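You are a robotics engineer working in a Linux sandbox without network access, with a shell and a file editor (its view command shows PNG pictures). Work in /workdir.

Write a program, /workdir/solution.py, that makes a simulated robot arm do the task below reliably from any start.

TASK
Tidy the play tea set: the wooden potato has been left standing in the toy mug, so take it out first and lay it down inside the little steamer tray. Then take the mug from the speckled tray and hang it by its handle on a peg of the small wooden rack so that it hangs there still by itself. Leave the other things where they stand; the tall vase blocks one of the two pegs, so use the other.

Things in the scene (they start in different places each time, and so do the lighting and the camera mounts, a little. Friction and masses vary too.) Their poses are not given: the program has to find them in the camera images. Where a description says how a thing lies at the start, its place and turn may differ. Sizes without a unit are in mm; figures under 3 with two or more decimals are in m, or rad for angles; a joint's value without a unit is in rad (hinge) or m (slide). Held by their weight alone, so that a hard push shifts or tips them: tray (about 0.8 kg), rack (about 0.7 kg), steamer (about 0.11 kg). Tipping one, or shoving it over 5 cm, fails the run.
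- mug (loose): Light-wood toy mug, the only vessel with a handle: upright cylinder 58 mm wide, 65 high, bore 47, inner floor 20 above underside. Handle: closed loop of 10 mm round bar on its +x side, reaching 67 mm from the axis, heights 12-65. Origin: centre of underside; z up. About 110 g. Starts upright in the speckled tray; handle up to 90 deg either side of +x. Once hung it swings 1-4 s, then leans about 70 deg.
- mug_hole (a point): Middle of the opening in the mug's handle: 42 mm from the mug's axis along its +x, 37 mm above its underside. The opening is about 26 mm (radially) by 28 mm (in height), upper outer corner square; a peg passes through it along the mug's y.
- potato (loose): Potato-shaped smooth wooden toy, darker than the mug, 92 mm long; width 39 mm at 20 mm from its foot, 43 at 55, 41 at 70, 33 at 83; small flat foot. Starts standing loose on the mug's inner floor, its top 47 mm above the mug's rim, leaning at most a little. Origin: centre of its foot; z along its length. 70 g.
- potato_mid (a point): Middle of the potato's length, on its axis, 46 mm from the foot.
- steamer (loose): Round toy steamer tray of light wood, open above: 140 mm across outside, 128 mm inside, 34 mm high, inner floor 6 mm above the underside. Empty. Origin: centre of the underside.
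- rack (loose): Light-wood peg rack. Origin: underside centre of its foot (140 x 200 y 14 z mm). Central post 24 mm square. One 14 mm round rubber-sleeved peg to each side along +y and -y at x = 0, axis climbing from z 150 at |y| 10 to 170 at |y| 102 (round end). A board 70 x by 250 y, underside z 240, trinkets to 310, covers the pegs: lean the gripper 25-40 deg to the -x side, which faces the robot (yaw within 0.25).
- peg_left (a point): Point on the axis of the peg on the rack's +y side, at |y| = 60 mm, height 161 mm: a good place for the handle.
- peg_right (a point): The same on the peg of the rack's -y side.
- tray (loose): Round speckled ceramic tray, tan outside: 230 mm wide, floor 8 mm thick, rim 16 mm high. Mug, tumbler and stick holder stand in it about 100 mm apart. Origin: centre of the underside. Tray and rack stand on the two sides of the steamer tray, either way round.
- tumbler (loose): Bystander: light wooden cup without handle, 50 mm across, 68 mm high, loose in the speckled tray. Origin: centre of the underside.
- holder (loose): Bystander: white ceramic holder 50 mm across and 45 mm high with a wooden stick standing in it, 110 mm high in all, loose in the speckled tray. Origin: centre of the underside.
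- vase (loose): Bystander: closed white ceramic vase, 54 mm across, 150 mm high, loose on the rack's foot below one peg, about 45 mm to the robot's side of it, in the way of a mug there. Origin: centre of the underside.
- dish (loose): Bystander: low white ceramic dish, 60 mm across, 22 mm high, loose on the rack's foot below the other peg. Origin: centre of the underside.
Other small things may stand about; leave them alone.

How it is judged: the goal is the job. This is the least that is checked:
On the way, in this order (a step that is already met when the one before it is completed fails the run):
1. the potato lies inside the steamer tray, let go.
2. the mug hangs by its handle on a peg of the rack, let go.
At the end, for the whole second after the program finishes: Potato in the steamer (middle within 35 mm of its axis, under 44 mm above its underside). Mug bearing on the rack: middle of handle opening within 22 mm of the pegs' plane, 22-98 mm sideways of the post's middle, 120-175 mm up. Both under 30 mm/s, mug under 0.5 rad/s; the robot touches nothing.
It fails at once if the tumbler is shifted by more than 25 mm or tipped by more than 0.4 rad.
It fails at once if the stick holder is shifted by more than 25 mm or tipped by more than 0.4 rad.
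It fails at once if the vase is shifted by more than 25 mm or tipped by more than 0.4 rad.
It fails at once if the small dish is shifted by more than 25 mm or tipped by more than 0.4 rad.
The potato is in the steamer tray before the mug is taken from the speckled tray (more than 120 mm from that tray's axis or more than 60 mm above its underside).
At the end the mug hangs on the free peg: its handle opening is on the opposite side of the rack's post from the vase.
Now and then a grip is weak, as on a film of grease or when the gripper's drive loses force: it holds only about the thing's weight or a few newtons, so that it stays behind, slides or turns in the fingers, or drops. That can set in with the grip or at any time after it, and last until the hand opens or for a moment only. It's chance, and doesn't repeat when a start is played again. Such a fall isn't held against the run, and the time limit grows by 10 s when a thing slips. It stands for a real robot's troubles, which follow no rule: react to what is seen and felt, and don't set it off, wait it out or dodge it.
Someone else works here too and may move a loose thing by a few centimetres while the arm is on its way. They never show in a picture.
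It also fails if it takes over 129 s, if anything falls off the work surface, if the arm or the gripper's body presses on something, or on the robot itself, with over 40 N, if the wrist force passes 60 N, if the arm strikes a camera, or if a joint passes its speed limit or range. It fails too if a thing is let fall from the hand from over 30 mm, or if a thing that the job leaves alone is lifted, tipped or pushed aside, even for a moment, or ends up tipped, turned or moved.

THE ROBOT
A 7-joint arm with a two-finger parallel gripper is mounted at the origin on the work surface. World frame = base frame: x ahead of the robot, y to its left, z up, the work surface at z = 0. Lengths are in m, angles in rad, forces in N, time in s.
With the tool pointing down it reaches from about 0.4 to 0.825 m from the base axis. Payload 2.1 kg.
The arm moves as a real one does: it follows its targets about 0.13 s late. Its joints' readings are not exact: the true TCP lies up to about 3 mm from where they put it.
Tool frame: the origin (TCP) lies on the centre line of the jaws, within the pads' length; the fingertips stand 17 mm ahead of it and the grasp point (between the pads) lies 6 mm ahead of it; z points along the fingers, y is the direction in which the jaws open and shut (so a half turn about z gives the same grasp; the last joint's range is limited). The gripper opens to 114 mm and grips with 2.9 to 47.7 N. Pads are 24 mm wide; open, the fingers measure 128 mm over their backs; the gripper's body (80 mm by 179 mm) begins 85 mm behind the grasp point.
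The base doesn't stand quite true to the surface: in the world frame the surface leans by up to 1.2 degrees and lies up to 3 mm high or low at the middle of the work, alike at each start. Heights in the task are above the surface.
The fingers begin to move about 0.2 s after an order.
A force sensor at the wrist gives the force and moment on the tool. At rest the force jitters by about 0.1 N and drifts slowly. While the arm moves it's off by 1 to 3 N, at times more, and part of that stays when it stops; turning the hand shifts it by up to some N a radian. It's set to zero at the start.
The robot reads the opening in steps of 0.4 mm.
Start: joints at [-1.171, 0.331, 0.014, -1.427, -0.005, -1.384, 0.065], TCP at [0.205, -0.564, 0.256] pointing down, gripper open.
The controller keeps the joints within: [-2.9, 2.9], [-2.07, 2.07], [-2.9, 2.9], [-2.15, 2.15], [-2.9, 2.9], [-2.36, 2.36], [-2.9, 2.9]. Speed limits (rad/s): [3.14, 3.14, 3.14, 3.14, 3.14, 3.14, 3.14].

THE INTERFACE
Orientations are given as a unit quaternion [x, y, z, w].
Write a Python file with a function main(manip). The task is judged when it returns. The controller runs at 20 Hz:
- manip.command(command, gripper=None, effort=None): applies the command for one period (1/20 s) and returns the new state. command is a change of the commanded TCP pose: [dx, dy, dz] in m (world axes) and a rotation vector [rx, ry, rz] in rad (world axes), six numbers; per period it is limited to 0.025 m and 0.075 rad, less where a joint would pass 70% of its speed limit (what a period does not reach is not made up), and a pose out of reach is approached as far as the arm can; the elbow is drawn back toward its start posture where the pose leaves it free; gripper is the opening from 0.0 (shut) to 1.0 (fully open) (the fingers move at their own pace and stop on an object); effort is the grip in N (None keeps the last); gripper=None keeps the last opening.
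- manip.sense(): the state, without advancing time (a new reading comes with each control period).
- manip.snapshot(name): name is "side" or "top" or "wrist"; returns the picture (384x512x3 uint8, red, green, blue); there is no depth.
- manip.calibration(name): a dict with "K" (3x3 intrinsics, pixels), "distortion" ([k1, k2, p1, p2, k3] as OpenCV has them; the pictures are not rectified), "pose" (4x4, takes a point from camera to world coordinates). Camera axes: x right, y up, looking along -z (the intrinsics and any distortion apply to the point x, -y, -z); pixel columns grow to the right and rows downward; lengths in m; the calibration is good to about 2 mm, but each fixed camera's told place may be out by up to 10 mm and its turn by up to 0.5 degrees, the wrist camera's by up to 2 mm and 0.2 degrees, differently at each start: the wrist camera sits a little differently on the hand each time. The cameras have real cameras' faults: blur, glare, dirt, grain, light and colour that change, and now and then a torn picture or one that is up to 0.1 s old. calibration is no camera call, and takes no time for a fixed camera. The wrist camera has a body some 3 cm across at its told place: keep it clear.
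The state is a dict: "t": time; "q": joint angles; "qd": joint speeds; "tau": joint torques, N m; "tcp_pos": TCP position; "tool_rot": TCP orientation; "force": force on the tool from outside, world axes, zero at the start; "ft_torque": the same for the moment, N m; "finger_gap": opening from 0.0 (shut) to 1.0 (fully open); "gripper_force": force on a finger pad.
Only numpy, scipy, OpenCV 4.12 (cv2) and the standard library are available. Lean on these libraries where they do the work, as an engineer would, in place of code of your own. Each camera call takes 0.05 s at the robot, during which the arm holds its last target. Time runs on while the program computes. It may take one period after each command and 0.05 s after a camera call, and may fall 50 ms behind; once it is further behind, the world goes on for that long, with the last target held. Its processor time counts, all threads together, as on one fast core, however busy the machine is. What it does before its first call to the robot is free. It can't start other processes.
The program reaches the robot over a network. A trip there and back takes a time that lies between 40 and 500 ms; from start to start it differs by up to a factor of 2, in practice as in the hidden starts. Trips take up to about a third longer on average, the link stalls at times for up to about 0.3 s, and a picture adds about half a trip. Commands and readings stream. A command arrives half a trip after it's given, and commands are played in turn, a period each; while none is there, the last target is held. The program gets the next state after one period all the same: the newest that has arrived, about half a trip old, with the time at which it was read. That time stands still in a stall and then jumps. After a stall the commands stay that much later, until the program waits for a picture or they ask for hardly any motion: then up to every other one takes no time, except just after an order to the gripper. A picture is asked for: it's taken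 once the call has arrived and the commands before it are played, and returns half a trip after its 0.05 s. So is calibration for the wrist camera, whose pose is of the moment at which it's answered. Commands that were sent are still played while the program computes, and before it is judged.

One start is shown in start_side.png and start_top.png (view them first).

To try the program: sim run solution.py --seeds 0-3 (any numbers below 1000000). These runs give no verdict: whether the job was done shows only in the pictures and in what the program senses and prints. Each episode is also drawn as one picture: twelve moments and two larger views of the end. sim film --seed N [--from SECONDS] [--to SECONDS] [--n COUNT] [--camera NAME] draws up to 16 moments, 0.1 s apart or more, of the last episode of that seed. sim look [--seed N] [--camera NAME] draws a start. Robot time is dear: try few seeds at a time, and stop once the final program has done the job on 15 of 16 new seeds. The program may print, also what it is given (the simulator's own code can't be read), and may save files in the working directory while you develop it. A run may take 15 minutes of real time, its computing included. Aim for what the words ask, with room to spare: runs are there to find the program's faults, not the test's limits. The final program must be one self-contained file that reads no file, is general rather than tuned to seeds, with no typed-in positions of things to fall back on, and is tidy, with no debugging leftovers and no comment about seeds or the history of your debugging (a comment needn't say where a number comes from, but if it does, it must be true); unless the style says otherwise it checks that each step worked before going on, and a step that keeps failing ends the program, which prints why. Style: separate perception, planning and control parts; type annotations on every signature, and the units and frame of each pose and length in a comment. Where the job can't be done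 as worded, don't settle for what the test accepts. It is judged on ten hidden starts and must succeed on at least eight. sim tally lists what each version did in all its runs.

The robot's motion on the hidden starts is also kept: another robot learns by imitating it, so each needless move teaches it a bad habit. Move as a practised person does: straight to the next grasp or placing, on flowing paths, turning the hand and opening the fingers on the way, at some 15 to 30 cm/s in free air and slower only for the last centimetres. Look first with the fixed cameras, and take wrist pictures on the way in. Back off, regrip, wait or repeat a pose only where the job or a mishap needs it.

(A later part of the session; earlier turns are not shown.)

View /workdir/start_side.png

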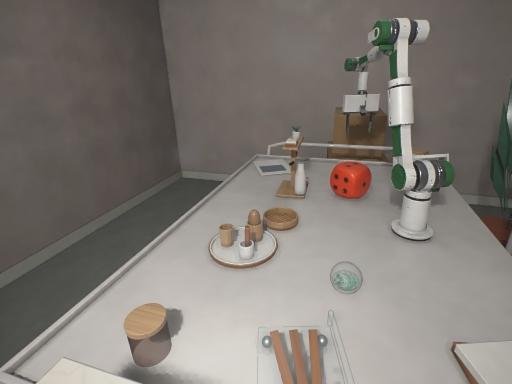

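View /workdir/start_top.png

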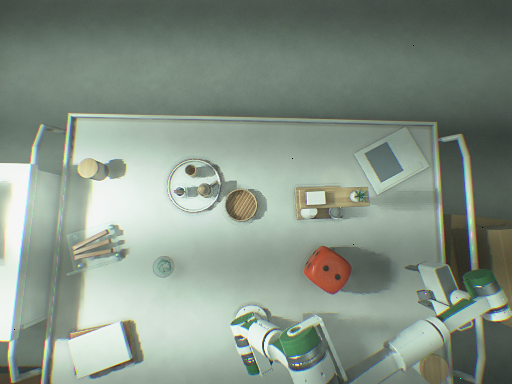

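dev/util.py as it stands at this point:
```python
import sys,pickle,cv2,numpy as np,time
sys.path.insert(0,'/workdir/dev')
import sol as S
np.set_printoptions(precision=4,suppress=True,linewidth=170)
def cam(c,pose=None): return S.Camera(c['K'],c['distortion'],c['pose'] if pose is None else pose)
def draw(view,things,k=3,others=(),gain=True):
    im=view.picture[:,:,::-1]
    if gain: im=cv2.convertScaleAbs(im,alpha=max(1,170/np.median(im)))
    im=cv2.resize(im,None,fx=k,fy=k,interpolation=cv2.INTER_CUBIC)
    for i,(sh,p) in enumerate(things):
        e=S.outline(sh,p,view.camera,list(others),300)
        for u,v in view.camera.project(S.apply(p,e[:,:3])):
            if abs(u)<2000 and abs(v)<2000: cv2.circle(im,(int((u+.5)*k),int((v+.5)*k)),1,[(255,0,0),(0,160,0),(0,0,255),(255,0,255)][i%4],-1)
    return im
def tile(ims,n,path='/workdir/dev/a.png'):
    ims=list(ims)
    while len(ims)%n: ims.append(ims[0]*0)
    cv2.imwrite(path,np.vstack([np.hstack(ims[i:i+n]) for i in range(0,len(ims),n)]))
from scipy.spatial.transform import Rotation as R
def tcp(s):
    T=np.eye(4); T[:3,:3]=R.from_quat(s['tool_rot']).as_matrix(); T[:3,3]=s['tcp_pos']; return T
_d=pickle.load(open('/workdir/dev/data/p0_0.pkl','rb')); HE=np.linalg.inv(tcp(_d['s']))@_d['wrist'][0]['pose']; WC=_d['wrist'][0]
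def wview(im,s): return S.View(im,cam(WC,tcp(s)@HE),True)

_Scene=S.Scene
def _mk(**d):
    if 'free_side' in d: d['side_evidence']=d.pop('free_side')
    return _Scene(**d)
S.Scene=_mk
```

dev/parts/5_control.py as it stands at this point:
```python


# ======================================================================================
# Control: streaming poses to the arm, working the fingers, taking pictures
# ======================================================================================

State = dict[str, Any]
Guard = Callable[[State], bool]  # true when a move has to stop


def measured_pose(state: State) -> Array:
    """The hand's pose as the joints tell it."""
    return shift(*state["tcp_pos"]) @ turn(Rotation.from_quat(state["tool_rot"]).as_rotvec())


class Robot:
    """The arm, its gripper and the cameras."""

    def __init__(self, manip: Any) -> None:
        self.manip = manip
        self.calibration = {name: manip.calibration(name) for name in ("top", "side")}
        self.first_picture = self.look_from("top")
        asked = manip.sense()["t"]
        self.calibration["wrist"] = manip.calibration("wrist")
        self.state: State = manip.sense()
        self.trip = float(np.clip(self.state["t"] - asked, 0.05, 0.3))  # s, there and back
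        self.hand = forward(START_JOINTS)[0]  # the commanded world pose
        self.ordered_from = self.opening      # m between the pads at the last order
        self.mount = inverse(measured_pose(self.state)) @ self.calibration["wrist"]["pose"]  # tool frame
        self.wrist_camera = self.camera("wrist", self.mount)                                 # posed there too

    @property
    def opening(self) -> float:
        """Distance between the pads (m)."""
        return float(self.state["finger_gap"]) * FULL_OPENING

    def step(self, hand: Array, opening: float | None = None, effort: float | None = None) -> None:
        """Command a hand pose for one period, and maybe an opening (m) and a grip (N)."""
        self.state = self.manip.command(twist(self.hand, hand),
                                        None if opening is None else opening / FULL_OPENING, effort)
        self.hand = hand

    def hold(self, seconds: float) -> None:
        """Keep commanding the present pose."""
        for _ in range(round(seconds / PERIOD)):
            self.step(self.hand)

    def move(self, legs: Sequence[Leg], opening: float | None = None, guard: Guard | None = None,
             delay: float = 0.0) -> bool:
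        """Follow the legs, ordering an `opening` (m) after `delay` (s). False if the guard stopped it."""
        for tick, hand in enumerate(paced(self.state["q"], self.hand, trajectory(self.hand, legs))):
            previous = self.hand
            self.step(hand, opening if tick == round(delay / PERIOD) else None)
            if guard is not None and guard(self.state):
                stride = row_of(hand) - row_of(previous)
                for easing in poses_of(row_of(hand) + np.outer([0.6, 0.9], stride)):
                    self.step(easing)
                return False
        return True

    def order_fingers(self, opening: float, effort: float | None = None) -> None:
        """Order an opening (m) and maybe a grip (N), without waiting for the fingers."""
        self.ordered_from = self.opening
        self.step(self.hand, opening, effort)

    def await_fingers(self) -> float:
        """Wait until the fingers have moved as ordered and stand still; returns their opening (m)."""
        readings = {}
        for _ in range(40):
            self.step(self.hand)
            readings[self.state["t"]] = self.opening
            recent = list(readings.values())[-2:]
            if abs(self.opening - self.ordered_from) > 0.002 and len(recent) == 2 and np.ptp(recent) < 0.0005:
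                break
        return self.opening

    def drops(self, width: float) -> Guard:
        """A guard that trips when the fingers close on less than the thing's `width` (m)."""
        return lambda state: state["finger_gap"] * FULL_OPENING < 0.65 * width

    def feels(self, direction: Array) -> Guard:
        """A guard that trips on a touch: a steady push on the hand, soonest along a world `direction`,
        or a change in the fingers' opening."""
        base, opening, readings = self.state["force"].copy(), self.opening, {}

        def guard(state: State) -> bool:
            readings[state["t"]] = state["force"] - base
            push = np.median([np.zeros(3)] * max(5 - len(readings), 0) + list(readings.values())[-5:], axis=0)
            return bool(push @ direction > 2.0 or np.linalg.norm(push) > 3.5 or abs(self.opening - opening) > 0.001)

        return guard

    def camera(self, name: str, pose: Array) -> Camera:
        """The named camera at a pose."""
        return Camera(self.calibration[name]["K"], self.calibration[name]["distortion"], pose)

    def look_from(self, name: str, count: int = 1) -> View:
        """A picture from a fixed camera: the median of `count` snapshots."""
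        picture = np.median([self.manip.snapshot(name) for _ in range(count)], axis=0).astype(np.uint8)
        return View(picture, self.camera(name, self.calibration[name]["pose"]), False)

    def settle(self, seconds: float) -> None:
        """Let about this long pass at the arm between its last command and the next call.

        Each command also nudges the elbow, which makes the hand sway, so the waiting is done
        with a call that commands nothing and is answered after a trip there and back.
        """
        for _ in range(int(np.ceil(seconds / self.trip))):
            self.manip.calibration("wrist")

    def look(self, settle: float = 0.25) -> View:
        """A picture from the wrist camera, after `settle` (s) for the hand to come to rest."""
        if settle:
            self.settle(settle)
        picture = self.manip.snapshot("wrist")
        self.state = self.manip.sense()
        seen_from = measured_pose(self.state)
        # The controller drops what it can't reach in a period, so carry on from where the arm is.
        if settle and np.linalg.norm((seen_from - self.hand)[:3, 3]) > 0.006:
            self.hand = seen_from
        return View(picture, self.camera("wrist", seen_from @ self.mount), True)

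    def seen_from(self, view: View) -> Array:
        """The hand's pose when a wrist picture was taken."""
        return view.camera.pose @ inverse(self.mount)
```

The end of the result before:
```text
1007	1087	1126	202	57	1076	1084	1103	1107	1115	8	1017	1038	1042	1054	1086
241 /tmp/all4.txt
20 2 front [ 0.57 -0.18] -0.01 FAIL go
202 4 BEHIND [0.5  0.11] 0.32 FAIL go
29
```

```bash
cd /workdir; sim run dev/run.py --seeds 1007; python3 - <<'E'
import cv2,glob,numpy as np
fs=['pics/film_39_200.png','pics/film_39_201.png','pics/film_39_203.png',sorted(glob.glob('pics/film_*_1007.png'))[-1]]
cv2.imwrite('dev/a.png',np.vstack([cv2.resize(cv2.imread(f)[675:],None,fx=.8,fy=.8) for f in fs]))
E
```

View /workdir/dev/a.png

```text
seed 1007: ran (42.01 s, 2.93 s of it while the program computed)
  peaks (forces smoothed over 0.04 s; joint_speed as a share of its limit): {'wrist_N': 2.8, 'joint_speed': 0.44}; upsets: ['steamer was moved 19 mm at 5.4 s']
  printed:
      survey 0.56 side 0.12 steamer=[410.  95.]/0.00 mug=[581. 302.]/-0.11 rack=[ 560. -127.]/-0.14 cpu=1.23
        0.0 side_vase_evidence 0.32
        6.5 roundTRAY #2 s=0.69 p=[531 325   1] h=0.00
        6.5 mugFULL_MUG_BODY #2 s=0.60 p=[588 311   9] h=-0.04
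        6.5 potato_in_mug #2 s=0.63 p=[588 311  29] h=-0.04
            lay [84.  0. 40.] cpu=0.04
            grip 41.9 19.8 off [0.2 0.4 0.4]
       12.6 roundSTEAMER #3 s=0.66 p=[420 124  -2] h=0.00
       12.6 potato_in_hand s=0.72 apart=2.4 z=[ 0.68 -0.   -0.73] cpu=0.0
            lay [17.  0. 45.] cpu=0.07
       15.4 roundSTEAMER #4 s=0.71 p=[423 126  -2] h=0.00
       15.4 potato_in_hand s=0.63 apart=0.5 z=[ 0.69 -0.01 -0.73] cpu=0.0
            lay [17.  0. 45.] cpu=0.01
       18.4 laid_potato #5 s=0.49 p=[391 123  28] h=2.87 z=[ 0.99  0.12 -0.03]
            hang [ 18. -26.] cpu=0.55
       21.8 loose_mug #6 s=0.66 p=[587 314   9] h=-0.03
            hang [-39. -25.] cpu=0.05
       24.5 plan_rack_view cpu=0.44
            grip 56.7 25.0 off [-0.2  0.5  0.3]
       28.9 mug_in_hand s=0.61 apart=2.7 z=[ 0.01 -0.   -1.  ] cpu=0.1
       28.9 rack #7 s=0.67 p=[ 568 -124   -5] h=-0.15
            hang [-39. -25.] cpu=0.05
       33.1 mug_in_hand s=0.58 apart=1.0 z=[ 0.01  0.   -1.  ] cpu=0.1
       33.1 rack #8 s=0.64 p=[ 567 -123   -8] h=-0.14
       35.3 hanging_mug #9 s=0.64 p=[556 -67  88] h=-2.92 z=[0.88 0.12 0.46]
       35.3 hanging_mug #10 s=0.66 p=[556 -68  89] h=-2.92 z=[0.89 0.12 0.45]
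       35.3 image_shift 0.14
    The potato lies in the steamer and the mug hangs still on the free peg.
    log 84047
seed 1007 drawn, picture: /workdir/pics/film_42_1007.png
1 run
```

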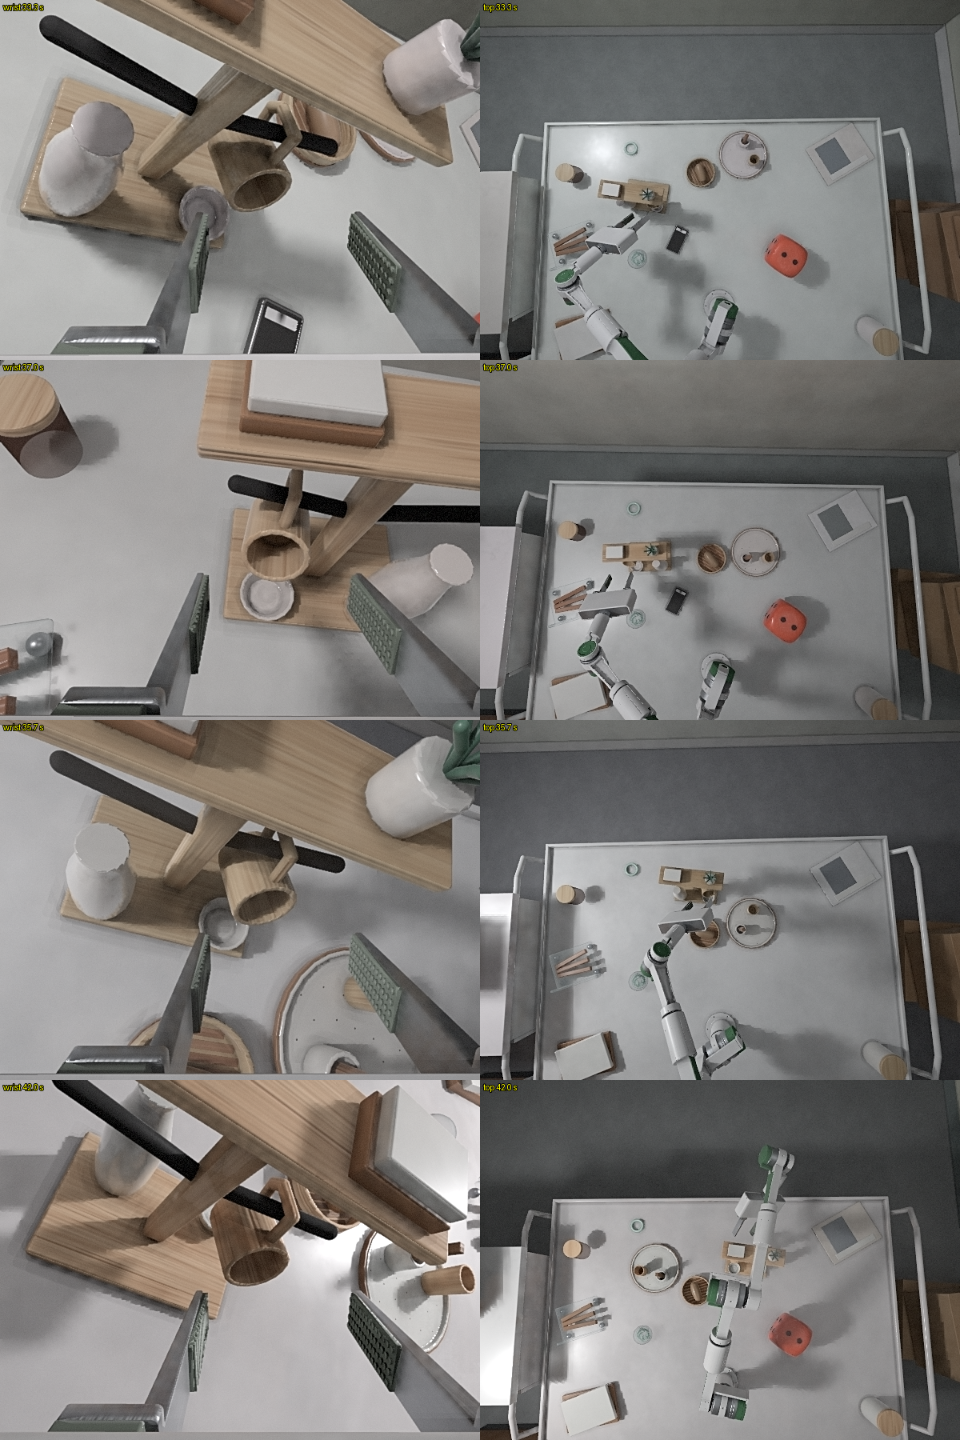

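```bash
cd /workdir; cp dev/sol.py solution.py; python3 - <<'E'
import ast,re,collections
src=open('solution.py').read(); t=ast.parse(src)
print('lines',src.count('\n'),'long',[i for i,l in enumerate(src.split('\n'),1) if len(l)>120])
for n in ast.walk(t):
    if isinstance(n,ast.FunctionDef):
        if n.returns is None or any(a.annotation is None and a.arg!='self' for a in n.args.args+n.args.kwonlyargs+([n.args.vararg] if n.args.vararg else [])): print('unannotated',n.name)
        st={x.id for x in ast.walk(n) if isinstance(x,ast.Name) and isinstance(x.ctx,ast.Store)}; ld={x.id for x in ast.walk(n) if isinstance(x,ast.Name) and isinstance(x.ctx,ast.Load)}
        u=(st|{a.arg for a in n.args.args})-ld-{'_','self'}
        if u: print('unused in',n.name,u)
w=collections.Counter(re.findall(r'[A-Za-z_]\w*',src))
names=[n.name for n in ast.walk(t) if isinstance(n,(ast.FunctionDef,ast.ClassDef))]+[x.id for n in t.body if isinstance(n,ast.Assign) for x in ast.walk(n) if isinstance(x,ast.Name) and isinstance(x.ctx,ast.Store)]+[a.asname or a.name for n in t.body if isinstance(n,(ast.Import,ast.ImportFrom)) for a in n.names]
print('once',[n for n in names if w[n]<2]); print(re.findall(r'(?i).*(?:seed|debug|open\(|pickle).*',src))
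E
sed -n '/^def on_flats/,/^def plan_lookout/p' solution.py; grep -n "wrist_camera" -B1 solution.py | head
```

```text
lines 2175 long []
once ['__add__', 'annotations']
[]
def on_flats(mug: Array, skew: float, lean: float = 0.0) -> Array:
    """Hand pose that grasps a standing mug from above, turned by `skew` from its handle and leant by `lean` (rad)."""
    flats = mug @ turn(skew * Z)
    return putting(flats @ attitude(0.0, lean), GRASP_POINT, apply(flats, MUG_GRIP_POINT))


def best_skew(scene: Scene) -> float:
    """The turn (rad) from the mug's handle to the flats that leave the arm more reach at the rack."""
    return MUG_SKEW * np.sign(scene.rack[1, 3]) * (-1 if scene.from_behind else 1)


def plan_mug_grasp(scene: Scene, start: Array) -> Grasp:
    """A grasp across the mug's body. For hanging it has to be from above, with the camera over
    the handle, and on two flats of the wall, since pinched corners twist out of the pads.
    Where that can't be had, any grasp will do."""
    things, skews = padded(scene.things("mug"), 0.004), (best_skew(scene), -best_skew(scene))

    def candidates() -> Iterable[tuple[Grasp, float]]:
        for skew, lean, opening in itertools.product(skews, degrees(0, 10, -10, 20, -20), (MUG_OPENING, 0.072)):
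            grasp = Grasp(on_flats(scene.mug, skew, lean), opening, MUG_WIDTH)
            yield grasp, Room(things, opening).gap(between(grasp.hand, grasp.stand_off, 4))

    if scene.mug_stands():
        with contextlib.suppress(JobFailed):
            return first_clear(candidates(), TIGHT, -0.002, "no room over the mug")
    return plan_rescue_grasp(scene, start)


def fit_to_hang(held: Array) -> bool:
    """Whether a mug at this pose in the tool frame has its handle on the camera's side."""
    return bool(held[0, 0] > 0.85 and abs(held[1, 0]) < 0.4)


@dataclass
class Hanging:
    """World poses of the hand that thread the handle on the free peg."""
    entry: Array    # the handle's opening just off the peg's tip
    through: Array  # the opening centred on the peg, at its seat
    seated: Array   # lowered until the handle all but rests on the peg
    away: Array     # drawn back, with the fingers clear of the hanging mug


def plan_hanging(scene: Scene, held: Array, start: Array | None = None, least: float = 0.003) -> Hanging:
    """Thread the held mug on the free peg, the hand at `least` this far (m) from the rack, and if
    possible on a straight way from `start`. The more the hand leans, the less the mug will swing."""
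    (rack, side), hole, pad = scene.rack_as_met(), apply(held, MUG_HOLE), 0.008
    things = [(PEGS, rack), *padded(scene.things("pegs", "mug"), pad)]
    loaded, opened = Room(things, MUG_WIDTH, (MUG, held)), Room(things, MUG_OPENING)
    peg = apply(rack, np.array([peg_point(side, r) for r in np.linspace(0.03, 0.10, 36)]))
    # Near the base the arm's reach is eased by rolling the hand toward the post or away from it,
    # and by starting at the peg's tip with some more roll or yaw. Turning the hand about the mug's
    # axis takes out the grip's skew, but brings a corner of the hand nearer to the rack's board.
    skew = np.arcsin(held[1, 0])
    choices = np.array(np.meshgrid(
        degrees(40, 36, 32, 28, 25, 22, 20), degrees(8, 0, 15, 22, 28, -7, -14), skew * np.array([1, 0.7, 0.35, 0]),
        degrees(0, 8, -10), degrees(0, 10, 18))).reshape(5, -1)
    leans, rolls, twists, extra_roll, extra_yaw = choices
    twisted = Rotation.from_rotvec(np.outer(twists, held[:3, 2])).as_matrix()

    def threaded(reach: float, roll: Array, yaw: Array) -> Array:
        hands = poses_of(np.column_stack([np.zeros((len(roll), 3)), heading(rack) - side * yaw,
                                          side * roll, -leans]))
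        hands[:, :3, :3] = hands[:, :3, :3] @ twisted
        hands[:, :3, 3] = apply(rack, peg_point(side, reach)) - hands[:, :3, :3] @ hole
        return hands

    entries, throughs = threaded(PEG_ENTRY, rolls + extra_roll, extra_yaw), threaded(PEG_SEAT, rolls, 0 * rolls)
    at_entry, at_seat = reach_margin(entries), reach_margin(throughs)
    spare = np.minimum(at_entry, at_seat + 0.02)
    slant = unit(peg[-1] - peg[0]) @ ((entries + 2 * throughs) / 3 @ held)[:, :3, :3]  # the peg, in the mug's frame
    costs = (-leans + 4 * slant[:, 0] ** 2 + 2 * slant[:, 2] ** 2 + 0.3 * np.abs(extra_roll) + 0.5 * extra_yaw
             + 2 * np.maximum(0.08 - spare, 0))
    order = np.argsort(costs)
    order = order[(spare[order] > 0.005) & (at_seat[order] > 0)]
    order = order[np.sort(np.unique(choices[:3, order], axis=1, return_index=True)[1])][:60]  # one entry a seat

    def candidates() -> Iterable[tuple[Hanging, float]]:
        for entry, through in zip(entries[order], throughs[order]):
            seated = through
            for _ in range(7):
                lower = raised(seated, -0.001)
                if MUG.distance(apply(inverse(lower @ held), peg)).min() > PEG_RADIUS + 0.004:
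                    seated = lower
            away = raised(seated, 0.005, 0.075)
            gap = min(loaded.gap(between(entry, through, 4)), opened.gap(between(seated, away, 4)))
            detour = start is not None and reach_margin(between(start, entry, 9)).min() < 0
            yield Hanging(entry, through, seated, away), min(gap, 0.0) if detour else gap

    return first_clear(candidates(), 0.003, least - pad, "the free peg is out of the arm's reach")


def plan_rack_view(scene: Scene, held: Array, entry: Array, camera: Camera) -> Array:
    """A hand pose near `entry` from which the wrist camera (posed in the tool frame) sees the free
    peg, clear of the rack by more than the rack's pose may be out."""
    rack, side = scene.rack_as_met()
    steps = np.reshape(np.meshgrid(  # from the entry: rack x, y, z (m); yaw, roll, less lean (rad)
        [-0.03, -0.04, -0.06, -0.08, -0.11], side * np.array([0, 0.03, 0.06]), [-0.015, 0, 0.02, 0.05, 0.09],
        degrees(0, -12, 12, -23, 23, -34, 34), degrees(0, -10, 10, -20, 20), degrees(-10, -5, 0, 6, 12)), (6, -1)).T
    steps = steps[np.argsort(np.linalg.norm(steps * [1, 1, 1, 0.2, 0.2, 0.2], axis=1))]
    hands = poses_of(row_of(entry) + np.hstack([steps[:, :3] @ rack[:3, :3].T, steps[:, 3:]]))
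    peg = apply(rack, np.array([peg_point(side, reach) for reach in (0.065, 0.11)]))
    off_centre = np.abs(camera.project((peg - hands[:, None, :3, 3]) @ hands[:, :3, :3]) - camera.matrix[:2, 2])
    hands = hands[np.all(off_centre < camera.matrix[:2, 2] - 25, axis=(1, 2))]
    hands = hands[reach_margin(hands) > 0.02]
    sight_lines = np.linspace(peg[None], (hands @ camera.pose)[:, None, :3, 3], 24, axis=2)[:, :, 4:]
    hands = hands[RACK_BULK.distance(apply(inverse(rack), sight_lines), 0.01).min(axis=(1, 2)) > 0.005]
    room = Room(scene.things("mug"), MUG_WIDTH, (MUG, held))

    def candidates() -> Iterable[tuple[Array, float]]:
        for hand in hands[:60]:
            if in_sight(peg, (hand @ camera.pose)[:3, 3], [(MUG, hand @ held)]).all():
                yield hand, min(room.gap([hand]), room.gap(between(hand, entry, 9)[1:-1]) + 0.015)

    return first_clear(candidates(), 0.027, 0.012, "no pose in reach shows the free peg")


def needs_far_side(scene: Scene, camera: Camera) -> bool:
    """Whether the free peg is too near the base for the hand to see and thread it from the robot's
    side with room to spare, even if the rack stands a little nearer than believed."""
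    for offset in (0.0, -0.015):
        trial = replace(scene, rack=shift(offset, 0, 0) @ scene.rack, from_behind=False)
        held = inverse(on_flats(np.eye(4), best_skew(trial)))
        try:
            entry = plan_hanging(trial, held, least=0.008).entry
            if reach_margin(entry[None])[0] > 0.07:
                break
            plan_rack_view(trial, held, entry, camera)
        except JobFailed:
            return True
    return False


def plan_lookout(scene: Scene, point: Array, opening: float) -> Array:
1672-        self.mount = inverse(measured_pose(self.state)) @ self.calibration["wrist"]["pose"]  # tool frame
1673:        self.wrist_camera = self.camera("wrist", self.mount)                                 # posed there too
--
2062-            scene.mug = self.look_for(lambda view, *where: find_loose_mug(view, scene, *where), "mug")
2063:        scene.from_behind = needs_far_side(scene, robot.wrist_camera)
--
2082-        entry = plan_hanging(self.scene, held).entry
2083:        return plan_rack_view(self.scene, held, entry, self.robot.wrist_camera)
```

```bash
cd /workdir; python3 - <<'E'
import sys; sys.path.insert(0,'dev')
from util import *
from sol import *
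d=pickle.load(open('dev/data/s202.pkl','rb'))[0]
for x in (0.2,0.35,1.3):
    sc=S.Scene(**dict(d,rack=standing(x,.05)))
    print(x,needs_far_side(sc,cam(WC,HE)))
E
sim run solution.py --seeds 300-303
```

```text
0.2 True
0.35 True
1.3 True
seed 300: ran (30.52 s, 1.75 s of it while the program computed)
  peaks (forces smoothed over 0.04 s; joint_speed as a share of its limit): {'wrist_N': 2.37, 'joint_speed': 0.52}; upsets: ['steamer was moved 15 mm at 3.4 s']
  printed:
    The potato lies in the steamer and the mug hangs still on the free peg.
seed 301: ran (35.32 s, 1.99 s of it while the program computed)
  peaks (forces smoothed over 0.04 s; joint_speed as a share of its limit): {'wrist_N': 1.98, 'joint_speed': 0.49}; upsets: ['steamer was moved 23 mm at 4.7 s']
  printed:
    The potato lies in the steamer and the mug hangs still on the free peg.
seed 302: ran (36.58 s, 2.11 s of it while the program computed)
  peaks (forces smoothed over 0.04 s; joint_speed as a share of its limit): {'wrist_N': 2.74, 'joint_speed': 0.55}; upsets: ['steamer was moved 35 mm at 4.1 s']
  printed:
    The potato lies in the steamer and the mug hangs still on the free peg.
seed 303: ran (36.24 s, 2.34 s of it while the program computed)
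  peaks (forces smoothed over 0.04 s; joint_speed as a share of its limit): {'wrist_N': 2.97, 'joint_speed': 0.52}
  printed:
    The potato lies in the steamer and the mug hangs still on the free peg.
seed 300 drawn, picture: /workdir/pics/film_46_300.png
seed 301 drawn, picture: /workdir/pics/film_46_301.png
seed 302 drawn, picture: /workdir/pics/film_46_302.png
seed 303 drawn, picture: /workdir/pics/film_46_303.png
4 run
```

```bash
cd /workdir; sim run solution.py --seeds 304-307
```

```text
seed 304: ran (41.68 s, 3.5 s of it while the program computed)
  peaks (forces smoothed over 0.04 s; joint_speed as a share of its limit): {'wrist_N': 38.82, 'joint_speed': 0.57}
  printed:
    Try 1 to lay the potato in the steamer: the potato is not seen to lie in the steamer.
    The potato lies in the steamer and the mug hangs still on the free peg.
seed 305: ran (42.32 s, 3.42 s of it while the program computed)
  peaks (forces smoothed over 0.04 s; joint_speed as a share of its limit): {'wrist_N': 2.01, 'joint_speed': 0.53}; upsets: ['steamer was moved 32 mm at 4.8 s']
  printed:
    Try 1 to lay the potato in the steamer: the potato is not seen to lie in the steamer.
    The potato lies in the steamer and the mug hangs still on the free peg.
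seed 306: ran (34.5 s, 3.02 s of it while the program computed)
  peaks (forces smoothed over 0.04 s; joint_speed as a share of its limit): {'wrist_N': 3.22, 'joint_speed': 0.48}; upsets: ['steamer was moved 31 mm at 3.8 s']
  printed:
    The potato lies in the steamer and the mug hangs still on the free peg.
seed 307: ran (32.72 s, 3.88 s of it while the program computed)
  peaks (forces smoothed over 0.04 s; joint_speed as a share of its limit): {'wrist_N': 3.51, 'joint_speed': 0.53}
  printed:
    The potato lies in the steamer and the mug hangs still on the free peg.
seed 304 drawn, picture: /workdir/pics/film_50_304.png
seed 305 drawn, picture: /workdir/pics/film_50_305.png
seed 306 drawn, picture: /workdir/pics/film_50_306.png
seed 307 drawn, picture: /workdir/pics/film_50_307.png
4 run
```

View /workdir/pics/film_50_304.png

```bash
cd /workdir; sim tally | tail -30; sim film --seed 304 --from 9 --to 22 --n 16 --camera wrist; sim film --seed 305 --from 10 --to 24 --n 16 --camera wrist
```

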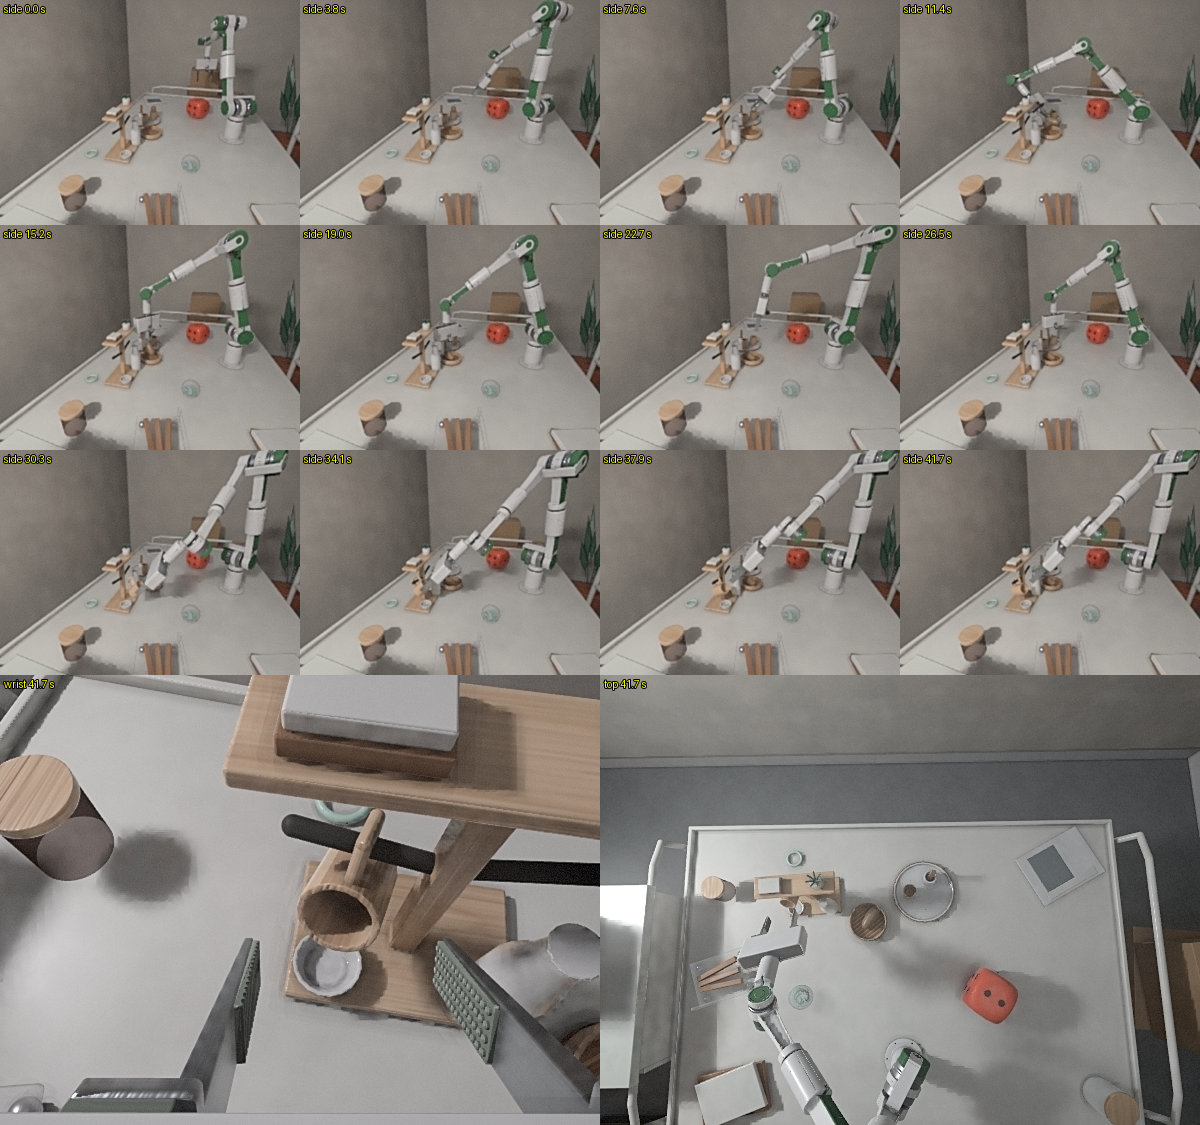

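```text
versions 1-8: 20 runs
version 9, dev/run.py: 2 runs, on seeds 15-16; peak wrist force 2 N, highest fall 29 mm, largest shift of a thing to be left alone 0 mm
version 10, dev/run.py: 2 runs, on seeds 15-16; peak wrist force 60 N, highest fall 34 mm, largest shift of a thing to be left alone 0 mm
version 11, dev/run.py: 2 runs, on seeds 15-16; peak wrist force 7 N, highest fall 49 mm, largest shift of a thing to be left alone 0 mm
version 12, dev/run.py: 2 runs, on seeds 17-18; peak wrist force 6 N, highest fall 81 mm, largest shift of a thing to be left alone 26 mm
version 13, dev/run.py: 1 runs, on seeds 19; peak wrist force 5 N, highest fall 1 mm, largest shift of a thing to be left alone 0 mm
version 14, solution.py: 4 runs, on seeds 100-103; peak wrist force 5 N, highest fall 4 mm, largest shift of a thing to be left alone 0 mm
version 15, dev/run.py: 2 runs, on seeds 9,102; peak wrist force 3 N, highest fall 2 mm, largest shift of a thing to be left alone 0 mm
version 16, solution.py: 4 runs, on seeds 200-203; peak wrist force 5 N, highest fall 2 mm, largest shift of a thing to be left alone 0 mm
version 17, dev/probe_s.py: 1 runs, on seeds 202; peak wrist force 0 N, highest fall 0 mm, largest shift of a thing to be left alone 0 mm
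version 18, dev/run.py: 1 runs, on seeds 202; peak wrist force 5 N, highest fall 1 mm, largest shift of a thing to be left alone 0 mm
version 19, dev/run.py: 1 runs, on seeds 1007; peak wrist force 3 N, highest fall 1 mm, largest shift of a thing to be left alone 0 mm
version 20, solution.py as it stands: 8 runs, on seeds 300-307; peak wrist force 39 N, highest fall 2 mm, largest shift of a thing to be left alone 0 mm
picture: /workdir/pics/part_15_304.png
picture: /workdir/pics/part_16_305.png
```

View /workdir/pics/part_15_304.png

View /workdir/pics/part_16_305.png

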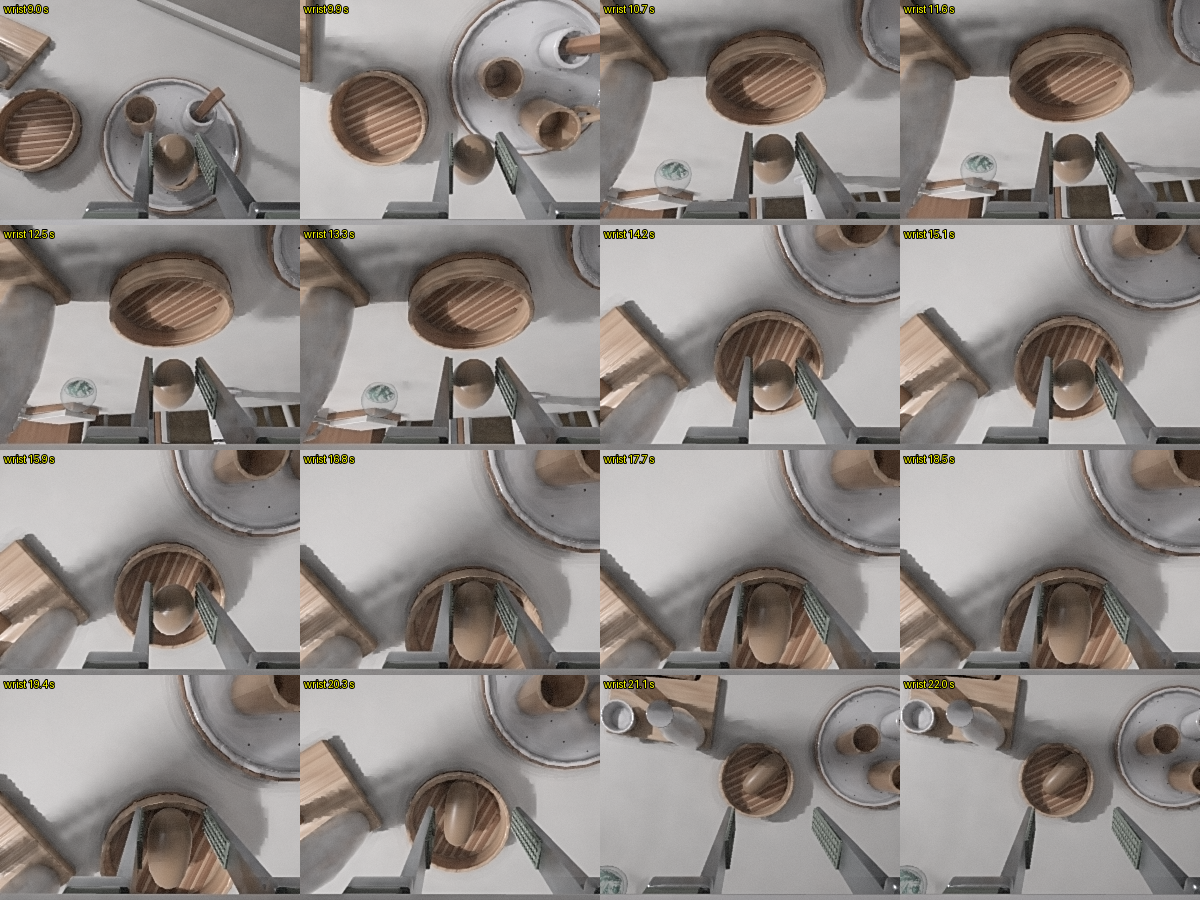

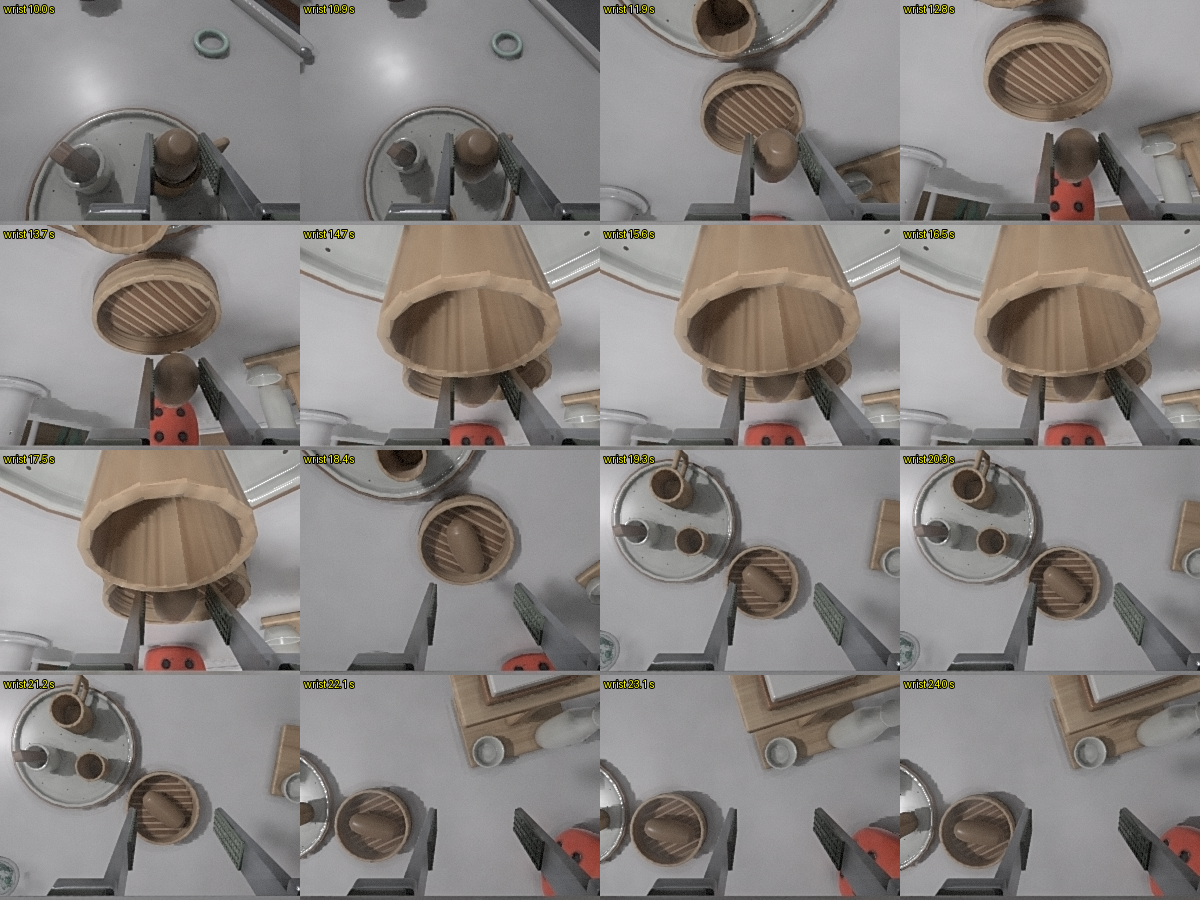

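```bash
cd /workdir; sim run dev/run.py --seeds 304-305; cat dev/show.py
```

```text
seed 304: ran (34.07 s, 1.98 s of it while the program computed)
  peaks (forces smoothed over 0.04 s; joint_speed as a share of its limit): {'wrist_N': 6.95, 'joint_speed': 0.58}
  printed:
      survey 0.57 side 0.27 steamer=[502. 122.]/0.00 mug=[ 556. -108.]/-1.04 rack=[592. 339.]/0.07 cpu=1.03
        3.7 roundTRAY #1 s=0.68 p=[606 -82  -5] h=0.00
        3.7 mugFULL_MUG_BODY #1 s=0.55 p=[ 556 -112    4] h=-1.04
        3.7 potato_in_mug #1 s=0.65 p=[ 556 -112   24] h=-1.04
            lay [-10.   0.  45.] cpu=0.07
            grip 41.9 19.9 off [0.2 0.1 0.2]
       10.1 roundSTEAMER #2 s=0.58 p=[503 122  -2] h=0.00
       10.1 potato_in_hand s=0.58 apart=2.4 z=[ 0.69 -0.   -0.73] cpu=0.0
            lay [-10.   0.  45.] cpu=0.01
       13.0 laid_potato #3 s=0.44 p=[467 120  22] h=0.30 z=[1.   0.02 0.05]
            hang [ -0. -41.] cpu=0.03
       15.4 loose_mug #4 s=0.67 p=[ 558 -112    3] h=-1.03
            hang [ -0. -41.] cpu=0.04
       18.0 plan_rack_view cpu=0.36
            grip 56.7 25.0 off [-0.3  0.1  0.2]
       22.1 mug_in_hand s=0.58 apart=2.5 z=[ 0.02 -0.01 -1.  ] cpu=0.2
       22.1 rack #5 s=0.77 p=[591 337   1] h=0.06
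            hang [  0. -41.] cpu=0.04
       25.8 mug_in_hand s=0.46 apart=0.5 z=[ 0.01 -0.01 -1.  ] cpu=0.1
       25.8 rack #6 s=0.62 p=[591 336   1] h=0.08
       27.9 hanging_mug #7 s=0.67 p=[614 386 100] h=-0.12 z=[-0.92  0.16  0.35]
       27.9 hanging_mug #8 s=0.65 p=[604 391  96] h=-0.23 z=[-0.85  0.13  0.5 ]
       27.9 image_shift 1.03
       27.9 hanging_mug #9 s=0.66 p=[609 389  98] h=-0.20 z=[-0.89  0.13  0.43]
       27.9 image_shift 0.48
    The potato lies in the steamer and the mug hangs still on the free peg.
    log 04461
seed 305: ran (35.4 s, 3.01 s of it while the program computed)
  peaks (forces smoothed over 0.04 s; joint_speed as a share of its limit): {'wrist_N': 3.52, 'joint_speed': 0.6}; upsets: ['steamer was moved 32 mm at 5.0 s']
  printed:
      survey 0.49 side 0.11 steamer=[426.  52.]/0.00 mug=[554. 269.]/-0.24 rack=[ 545. -224.]/0.03 cpu=0.98
        0.0 side_vase_evidence 0.48
        5.9 roundTRAY #2 s=0.64 p=[498 264   1] h=0.00
        5.9 mugFULL_MUG_BODY #2 s=0.59 p=[551 260   8] h=-0.19
        5.9 potato_in_mug #2 s=0.59 p=[551 260  28] h=-0.19
            lay [53.  0. 40.] cpu=0.05
            grip 41.9 20.0 off [0.3 0.4 0.3]
       11.8 roundSTEAMER #3 s=0.64 p=[410  76  -2] h=0.00
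       11.8 potato_in_hand s=0.51 apart=1.5 z=[ 0.69  0.   -0.73] cpu=0.0
            lay [53.  0. 40.] cpu=0.03
       14.9 laid_potato #4 s=0.38 p=[390  43  26] h=2.87 z=[ 0.52  0.85 -0.  ]
            hang [ 28. -27.] cpu=0.08
            hang [ 36. -25.] cpu=0.15
       17.9 loose_mug #5 s=0.60 p=[551 263   8] h=-0.19
            hang [ 28. -27.] cpu=0.11
            grip 56.7 25.0 off [-0.6 -0.4 -0.7]
       23.7 mug_in_hand s=0.54 apart=1.1 z=[ 0.01  0.   -1.  ] cpu=0.1
       23.7 rack #6 s=0.38 p=[ 546 -233   -7] h=0.03 cpu=0.3
            hang [ 28. -27.] cpu=0.08
       27.5 mug_in_hand s=0.42 apart=0.2 z=[ 0.01  0.   -1.  ] cpu=0.7
       27.5 rack #7 s=0.58 p=[ 546 -233   -7] h=0.03
       30.0 hanging_mug #8 s=0.62 p=[ 568 -183   90] h=-0.14 z=[-0.91  0.17  0.39]
       30.0 hanging_mug #9 s=0.60 p=[ 566 -182   90] h=-0.20 z=[-0.9   0.15  0.42]
       30.0 image_shift 0.24
    The potato lies in the steamer and the mug hangs still on the free peg.
    log 15481
seed 304 drawn, picture: /workdir/pics/film_52_304.png
seed 305 drawn, picture: /workdir/pics/film_52_305.png
2 run
from util import *
ims=[]
for tag in sys.argv[1:]:
    tag,_,sel=tag.partition(':'); sel=[int(x) for x in sel.split(',')] if sel else None
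    L=pickle.load(open(f'/workdir/dev/data/r_{tag}.pkl','rb'))
    for i,(n,im,s) in enumerate(L['pics']):
        calls=[c for c in L['calls'] if c[2]==i]
        if (sel is None and not calls and i!=len(L['pics'])-1) or (sel and i not in sel): continue
        v=wview(im,s) if n=='wrist' else S.View(im,cam(L['cal'][n]),False); th=[]
        for name,sh,_,p,sc in calls:
            shape=S.RACK if 'rack' in name else S.MUG if 'mug' in name and 'potato' not in name else S.POTATO if 'potato' in name else getattr(S,sh[0])
            th.append((shape,p))
        o=cv2.resize(draw(v,th,2.5),(640,480),interpolation=cv2.INTER_AREA) if 0 else draw(v,th,1.25)
        cv2.putText(o,f'{tag}:{i} t={s["t"]:.1f}',(5,20),0,.6,(0,0,255),2); ims.append(o)
tile(ims,3)
```

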